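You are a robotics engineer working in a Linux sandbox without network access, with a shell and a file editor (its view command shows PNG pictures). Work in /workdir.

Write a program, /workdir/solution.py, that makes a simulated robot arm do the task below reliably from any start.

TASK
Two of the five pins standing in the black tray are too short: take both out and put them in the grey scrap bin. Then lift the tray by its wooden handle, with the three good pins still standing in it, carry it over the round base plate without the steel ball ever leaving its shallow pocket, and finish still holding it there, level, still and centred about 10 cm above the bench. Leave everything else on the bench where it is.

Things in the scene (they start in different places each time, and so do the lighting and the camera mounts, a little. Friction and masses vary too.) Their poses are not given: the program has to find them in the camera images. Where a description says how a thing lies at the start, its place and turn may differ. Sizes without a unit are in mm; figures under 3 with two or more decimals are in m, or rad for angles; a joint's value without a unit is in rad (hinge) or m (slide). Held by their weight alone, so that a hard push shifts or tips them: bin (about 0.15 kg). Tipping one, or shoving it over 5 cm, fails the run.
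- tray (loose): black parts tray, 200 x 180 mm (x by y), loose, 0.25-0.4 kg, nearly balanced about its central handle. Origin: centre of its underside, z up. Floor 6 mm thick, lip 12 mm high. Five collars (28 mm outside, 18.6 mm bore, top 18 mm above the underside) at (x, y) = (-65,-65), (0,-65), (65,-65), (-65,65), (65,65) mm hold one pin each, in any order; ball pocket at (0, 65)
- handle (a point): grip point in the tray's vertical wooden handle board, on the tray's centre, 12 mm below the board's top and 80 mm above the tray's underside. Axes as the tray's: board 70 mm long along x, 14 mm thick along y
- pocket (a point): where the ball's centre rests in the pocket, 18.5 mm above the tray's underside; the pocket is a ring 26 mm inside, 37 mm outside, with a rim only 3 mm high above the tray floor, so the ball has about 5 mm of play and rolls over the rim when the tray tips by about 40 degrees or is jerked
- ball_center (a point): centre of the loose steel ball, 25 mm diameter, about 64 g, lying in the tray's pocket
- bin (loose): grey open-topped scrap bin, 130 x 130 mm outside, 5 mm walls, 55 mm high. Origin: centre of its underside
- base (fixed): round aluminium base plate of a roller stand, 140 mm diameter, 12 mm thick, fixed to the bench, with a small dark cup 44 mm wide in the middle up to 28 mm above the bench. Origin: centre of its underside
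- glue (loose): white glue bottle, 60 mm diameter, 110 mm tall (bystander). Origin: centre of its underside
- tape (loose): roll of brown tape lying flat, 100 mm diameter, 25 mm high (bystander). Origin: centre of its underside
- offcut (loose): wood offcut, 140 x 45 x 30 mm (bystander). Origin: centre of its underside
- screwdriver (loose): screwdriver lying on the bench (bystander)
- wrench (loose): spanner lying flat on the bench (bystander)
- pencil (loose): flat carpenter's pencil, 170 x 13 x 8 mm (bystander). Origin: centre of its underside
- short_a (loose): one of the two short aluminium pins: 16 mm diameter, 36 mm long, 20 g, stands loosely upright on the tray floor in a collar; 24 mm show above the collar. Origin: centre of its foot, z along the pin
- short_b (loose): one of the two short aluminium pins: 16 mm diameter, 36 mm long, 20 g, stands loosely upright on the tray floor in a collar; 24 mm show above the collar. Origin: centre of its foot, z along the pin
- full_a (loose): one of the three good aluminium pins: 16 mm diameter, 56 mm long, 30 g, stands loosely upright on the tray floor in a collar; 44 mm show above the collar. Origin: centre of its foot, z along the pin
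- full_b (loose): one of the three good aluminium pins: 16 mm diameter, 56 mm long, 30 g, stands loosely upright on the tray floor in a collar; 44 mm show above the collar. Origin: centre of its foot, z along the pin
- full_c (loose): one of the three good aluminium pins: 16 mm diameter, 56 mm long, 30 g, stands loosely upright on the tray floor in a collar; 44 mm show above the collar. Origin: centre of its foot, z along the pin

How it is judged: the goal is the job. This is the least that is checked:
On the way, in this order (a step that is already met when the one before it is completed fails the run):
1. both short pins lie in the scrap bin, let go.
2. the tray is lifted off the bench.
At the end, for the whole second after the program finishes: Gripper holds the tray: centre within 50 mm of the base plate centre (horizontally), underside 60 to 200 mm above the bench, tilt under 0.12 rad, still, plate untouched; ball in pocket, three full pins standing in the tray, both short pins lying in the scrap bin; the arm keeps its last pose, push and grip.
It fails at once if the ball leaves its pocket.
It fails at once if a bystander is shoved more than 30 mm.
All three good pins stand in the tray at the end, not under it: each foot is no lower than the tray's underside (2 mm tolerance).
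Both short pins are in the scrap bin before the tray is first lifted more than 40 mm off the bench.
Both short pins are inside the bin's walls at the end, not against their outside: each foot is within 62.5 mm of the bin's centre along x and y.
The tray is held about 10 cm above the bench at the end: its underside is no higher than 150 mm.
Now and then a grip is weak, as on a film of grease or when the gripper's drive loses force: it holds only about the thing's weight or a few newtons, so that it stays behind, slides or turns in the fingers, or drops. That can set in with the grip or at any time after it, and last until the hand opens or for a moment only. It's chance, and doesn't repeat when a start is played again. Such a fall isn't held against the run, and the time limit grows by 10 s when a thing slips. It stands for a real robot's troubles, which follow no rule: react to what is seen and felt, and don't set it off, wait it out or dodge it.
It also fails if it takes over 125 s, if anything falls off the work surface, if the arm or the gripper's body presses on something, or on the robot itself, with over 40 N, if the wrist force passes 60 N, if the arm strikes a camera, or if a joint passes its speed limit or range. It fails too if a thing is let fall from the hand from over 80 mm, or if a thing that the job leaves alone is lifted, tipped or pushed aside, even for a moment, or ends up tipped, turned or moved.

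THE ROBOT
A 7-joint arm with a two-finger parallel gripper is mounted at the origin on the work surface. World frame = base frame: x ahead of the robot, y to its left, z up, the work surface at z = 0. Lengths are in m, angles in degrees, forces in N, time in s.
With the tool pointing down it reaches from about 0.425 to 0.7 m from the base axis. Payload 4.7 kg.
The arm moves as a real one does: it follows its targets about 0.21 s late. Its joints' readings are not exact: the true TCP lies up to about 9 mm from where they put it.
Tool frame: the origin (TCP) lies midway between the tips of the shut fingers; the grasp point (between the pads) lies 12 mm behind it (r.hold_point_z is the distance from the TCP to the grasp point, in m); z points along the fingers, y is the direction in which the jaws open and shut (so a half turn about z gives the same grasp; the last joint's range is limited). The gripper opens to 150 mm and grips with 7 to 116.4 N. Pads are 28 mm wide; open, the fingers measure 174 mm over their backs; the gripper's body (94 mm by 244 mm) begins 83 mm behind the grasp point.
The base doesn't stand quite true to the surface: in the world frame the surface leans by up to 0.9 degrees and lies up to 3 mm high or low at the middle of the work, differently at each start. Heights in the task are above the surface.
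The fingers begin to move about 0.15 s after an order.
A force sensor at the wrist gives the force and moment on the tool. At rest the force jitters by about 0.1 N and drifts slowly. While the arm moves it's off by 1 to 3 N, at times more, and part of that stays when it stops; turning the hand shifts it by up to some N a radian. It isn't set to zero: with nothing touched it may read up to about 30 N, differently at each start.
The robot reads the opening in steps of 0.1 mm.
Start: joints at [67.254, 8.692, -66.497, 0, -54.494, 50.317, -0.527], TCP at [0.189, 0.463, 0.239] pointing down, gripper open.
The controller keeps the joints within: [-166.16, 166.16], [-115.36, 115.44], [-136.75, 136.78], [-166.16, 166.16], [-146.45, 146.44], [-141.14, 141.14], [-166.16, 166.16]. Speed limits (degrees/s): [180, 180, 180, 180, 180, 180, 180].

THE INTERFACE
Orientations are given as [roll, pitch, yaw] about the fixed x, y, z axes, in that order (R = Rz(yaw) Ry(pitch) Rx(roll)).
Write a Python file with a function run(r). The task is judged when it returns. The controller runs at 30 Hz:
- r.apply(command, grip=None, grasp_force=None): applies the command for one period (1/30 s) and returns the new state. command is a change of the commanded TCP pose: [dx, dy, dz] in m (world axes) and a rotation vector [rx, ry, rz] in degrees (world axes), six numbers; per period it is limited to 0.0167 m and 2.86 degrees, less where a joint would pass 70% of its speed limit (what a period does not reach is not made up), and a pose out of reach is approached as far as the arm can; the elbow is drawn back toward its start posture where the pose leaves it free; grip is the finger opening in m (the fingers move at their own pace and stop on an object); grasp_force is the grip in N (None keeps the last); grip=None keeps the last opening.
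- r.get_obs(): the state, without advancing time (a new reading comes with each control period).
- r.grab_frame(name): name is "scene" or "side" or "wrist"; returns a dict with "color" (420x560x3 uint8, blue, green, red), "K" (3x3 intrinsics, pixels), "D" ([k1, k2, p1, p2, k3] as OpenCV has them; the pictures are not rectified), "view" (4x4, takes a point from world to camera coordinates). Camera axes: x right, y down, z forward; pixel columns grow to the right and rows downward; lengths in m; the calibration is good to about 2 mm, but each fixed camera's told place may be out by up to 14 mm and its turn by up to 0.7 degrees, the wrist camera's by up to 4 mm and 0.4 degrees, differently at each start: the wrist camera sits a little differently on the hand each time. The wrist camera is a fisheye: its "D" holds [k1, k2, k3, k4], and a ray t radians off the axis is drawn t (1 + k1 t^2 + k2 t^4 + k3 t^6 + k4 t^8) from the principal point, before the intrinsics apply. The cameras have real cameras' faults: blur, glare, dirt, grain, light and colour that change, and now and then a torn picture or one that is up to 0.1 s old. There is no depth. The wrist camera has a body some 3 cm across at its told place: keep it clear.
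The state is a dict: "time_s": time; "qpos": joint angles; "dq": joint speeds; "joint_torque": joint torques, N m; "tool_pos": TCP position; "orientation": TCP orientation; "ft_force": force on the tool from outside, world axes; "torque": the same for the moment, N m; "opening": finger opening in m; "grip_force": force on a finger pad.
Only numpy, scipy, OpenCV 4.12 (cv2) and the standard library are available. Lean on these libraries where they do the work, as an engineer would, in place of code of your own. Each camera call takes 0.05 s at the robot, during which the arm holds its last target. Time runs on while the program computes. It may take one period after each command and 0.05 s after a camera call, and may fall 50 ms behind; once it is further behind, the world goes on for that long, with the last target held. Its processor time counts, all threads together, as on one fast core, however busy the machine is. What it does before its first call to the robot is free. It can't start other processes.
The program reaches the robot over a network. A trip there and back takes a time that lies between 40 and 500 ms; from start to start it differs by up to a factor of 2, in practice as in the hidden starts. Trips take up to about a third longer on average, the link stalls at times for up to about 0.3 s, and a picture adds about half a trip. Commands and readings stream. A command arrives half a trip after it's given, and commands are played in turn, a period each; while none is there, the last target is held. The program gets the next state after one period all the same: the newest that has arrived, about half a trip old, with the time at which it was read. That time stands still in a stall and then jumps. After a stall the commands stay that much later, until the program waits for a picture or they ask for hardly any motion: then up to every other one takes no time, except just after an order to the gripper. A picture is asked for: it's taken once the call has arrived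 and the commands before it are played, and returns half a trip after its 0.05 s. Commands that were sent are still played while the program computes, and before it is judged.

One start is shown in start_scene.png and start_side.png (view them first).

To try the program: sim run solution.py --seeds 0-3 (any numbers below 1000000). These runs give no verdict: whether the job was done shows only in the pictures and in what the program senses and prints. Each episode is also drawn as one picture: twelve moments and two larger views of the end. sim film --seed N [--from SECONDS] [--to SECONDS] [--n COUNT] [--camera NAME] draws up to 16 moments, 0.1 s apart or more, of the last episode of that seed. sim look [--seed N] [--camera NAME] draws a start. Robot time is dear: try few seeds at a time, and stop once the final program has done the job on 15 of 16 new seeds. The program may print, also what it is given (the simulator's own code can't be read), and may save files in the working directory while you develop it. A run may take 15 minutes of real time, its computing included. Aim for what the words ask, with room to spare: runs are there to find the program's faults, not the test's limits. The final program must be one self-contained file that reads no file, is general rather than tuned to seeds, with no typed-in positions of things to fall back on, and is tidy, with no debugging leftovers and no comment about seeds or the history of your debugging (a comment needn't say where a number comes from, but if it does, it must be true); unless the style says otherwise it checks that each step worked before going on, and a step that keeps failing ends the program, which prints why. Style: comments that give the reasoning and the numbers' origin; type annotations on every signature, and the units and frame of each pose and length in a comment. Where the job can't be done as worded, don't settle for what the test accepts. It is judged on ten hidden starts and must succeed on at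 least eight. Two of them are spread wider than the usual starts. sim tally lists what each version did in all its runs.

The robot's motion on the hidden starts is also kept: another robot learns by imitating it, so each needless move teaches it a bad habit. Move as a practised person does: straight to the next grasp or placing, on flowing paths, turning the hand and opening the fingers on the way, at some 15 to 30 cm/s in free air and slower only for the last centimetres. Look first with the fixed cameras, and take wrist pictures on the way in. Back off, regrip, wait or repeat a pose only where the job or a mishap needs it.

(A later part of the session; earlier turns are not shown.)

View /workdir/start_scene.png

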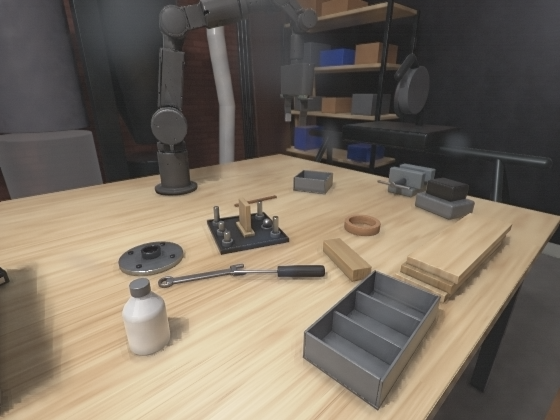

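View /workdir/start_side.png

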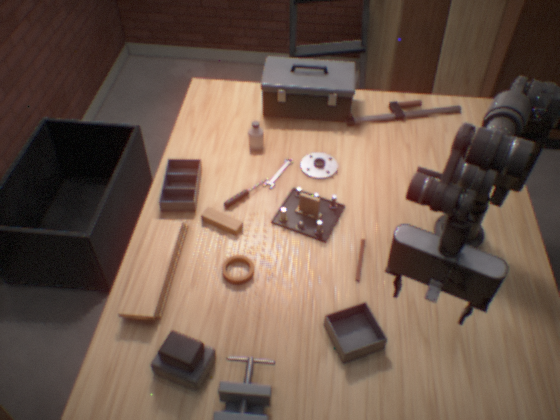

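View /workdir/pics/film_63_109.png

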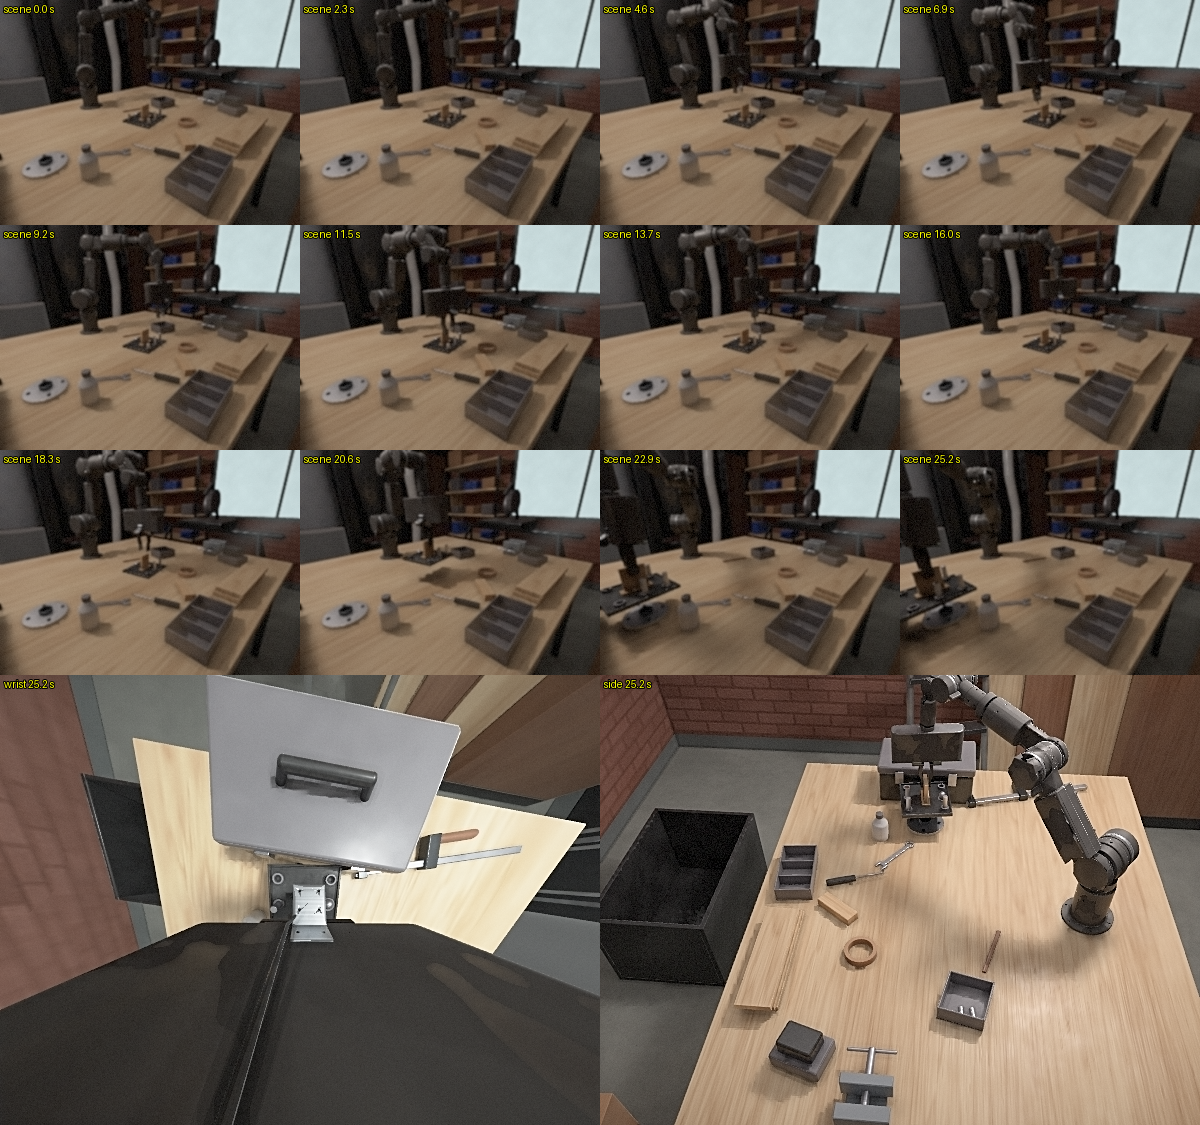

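View /workdir/pics/part_0_109.png

View /workdir/pics/part_1_109.png

```bash
cd /workdir && cat dev.py rec.py lg.py; ls runs | tail -30; cat t11.py
```

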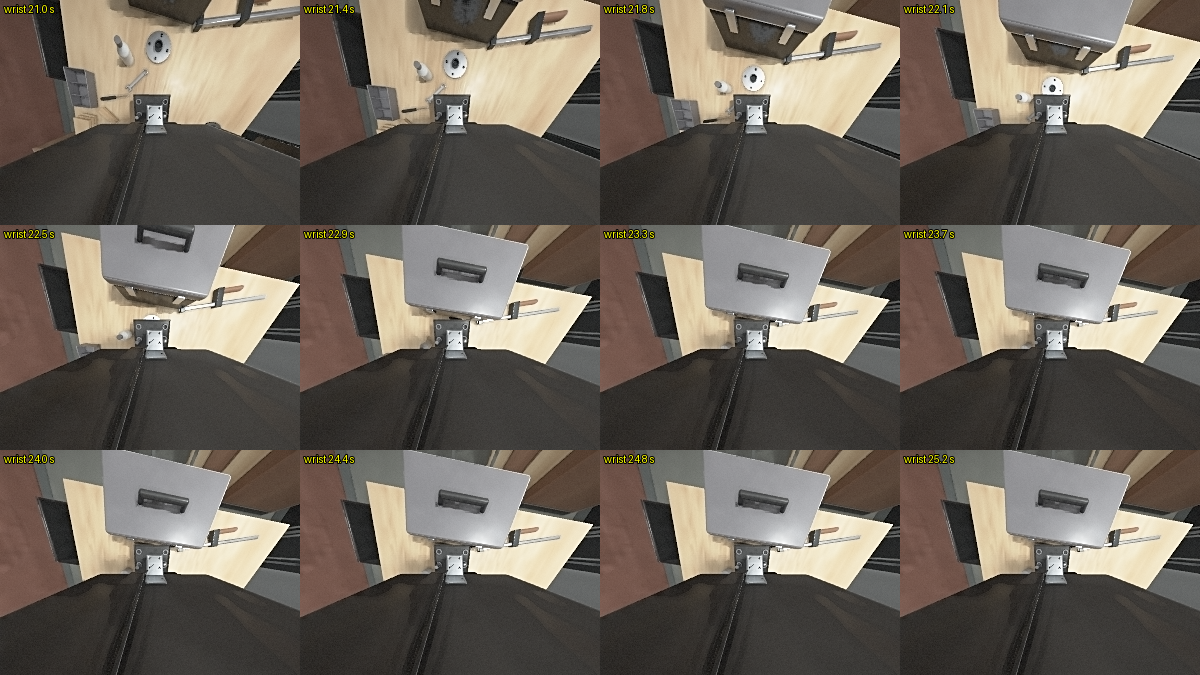

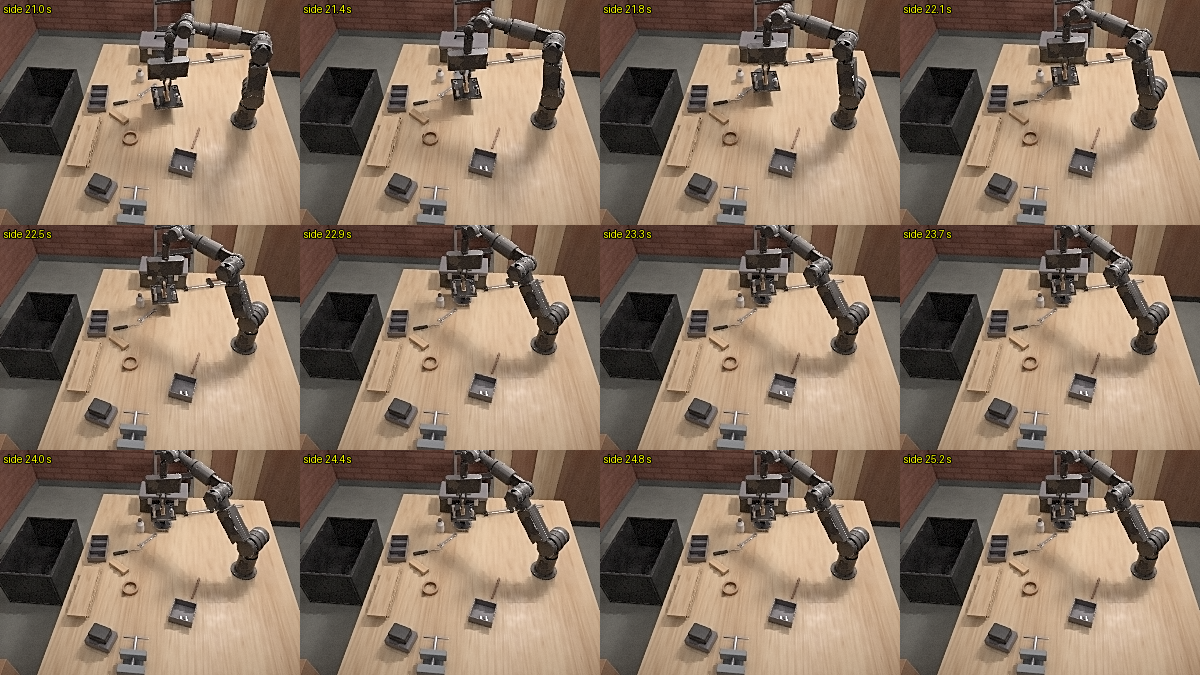

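```text
import sys;sys.path.insert(0,'/workdir')
from rec import *
import solution as S
def run(r):
    r=Rec(r)
    try: S.run(r)
    finally:
        w=[(round(o['time_s'],1),round(o['grip_force'],1)) for i,(c,g,f,o) in enumerate(r.log) if g==0 and .012<o['opening']<.017 and o['grip_force']<.6*f and all(x[3]['opening']<.017 for x in r.log[i-4:i])]
        print('weak',w[::8])
        r.save()
import sys,pickle,time,os,numpy as np
sys.path.insert(0,'/workdir')
class Rec:
    def __init__(s,r): s.r=r;s.fr=[];s.log=[];s.hold_point_z=r.hold_point_z
    def get_obs(s): return s.r.get_obs()
    def grab_frame(s,n):
        f=s.r.grab_frame(n);g=dict(f);g['name']=n;g['obs']=s.r.get_obs();g['i']=len(s.log);s.fr.append(g);return f
    def apply(s,c,grip=None,grasp_force=None):
        o=s.r.apply(c,grip=grip,grasp_force=grasp_force);s.log.append((np.array(c),grip,grasp_force,o));return o
    def save(s):
        n='/workdir/runs/r%d.pkl'%(time.time_ns()//1000%10**11);pickle.dump((s.fr,s.log),open(n,'wb'));print('saved',n)
import pickle,sys,numpy as np
np.set_printoptions(precision=4,suppress=True,linewidth=200)
fr,log=pickle.load(open(sys.argv[1],'rb'));a,b,st=float(sys.argv[2]),float(sys.argv[3]),int(sys.argv[4])
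p=np.array([.189,.463,.239]);f0=log[0][3]['ft_force']
for i,(c,g,gf,o) in enumerate(log):
    p=p+c[:3]
    if a<=o['time_s']<=b and i%st==0: print('%.2f'%o['time_s'],p,g,'|',o['tool_pos'],np.round(o['orientation'],1),np.round(o['ft_force']-f0,1),np.round(o['torque']-log[0][3]['torque'],2),'%.1f %.1f'%(o['opening']*1000,o['grip_force']))
r15043787859.pkl
r15045900199.pkl
r15058109018.pkl
r15059022983.pkl
r15390349315.pkl
r15392181845.pkl
r15392997567.pkl
r15393008808.pkl
r15425085516.pkl
r15427159014.pkl
r15427501276.pkl
r15440556772.pkl
r15647964231.pkl
r15655979395.pkl
r15663562400.pkl
r15677162881.pkl
r15679766744.pkl
r15688706628.pkl
r15849217444.pkl
r15850694149.pkl
r15852405001.pkl
r15853305595.pkl
r15887397967.pkl
r15889482878.pkl
r15891395836.pkl
r15902806528.pkl
from t5 import *
fr,log=pickle.load(open('runs/r15390349315.pkl','rb'));W=[f for f in fr if f['name']=='wrist']
rows=[]
for f in (W[0],W[1],W[-1]):
    v=S.View(f,f['view'],True,False);r=[]
    for z in (.03,.05,.07,.09,.11):
        P=np.stack(np.meshgrid(np.arange(.42,.78,.001),np.arange(.48,.78,.001),[z]),-1)[:,:,0]
        im=S.sample(f['color'],v.project(P));im=(255*(im/255)**.6).astype('uint8')
        im[::50]=(0,255,0);im[:,::50]=(0,255,0);r.append(im)
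    rows.append(np.hstack(r))
cv2.imwrite('m.png',np.vstack(rows))
```

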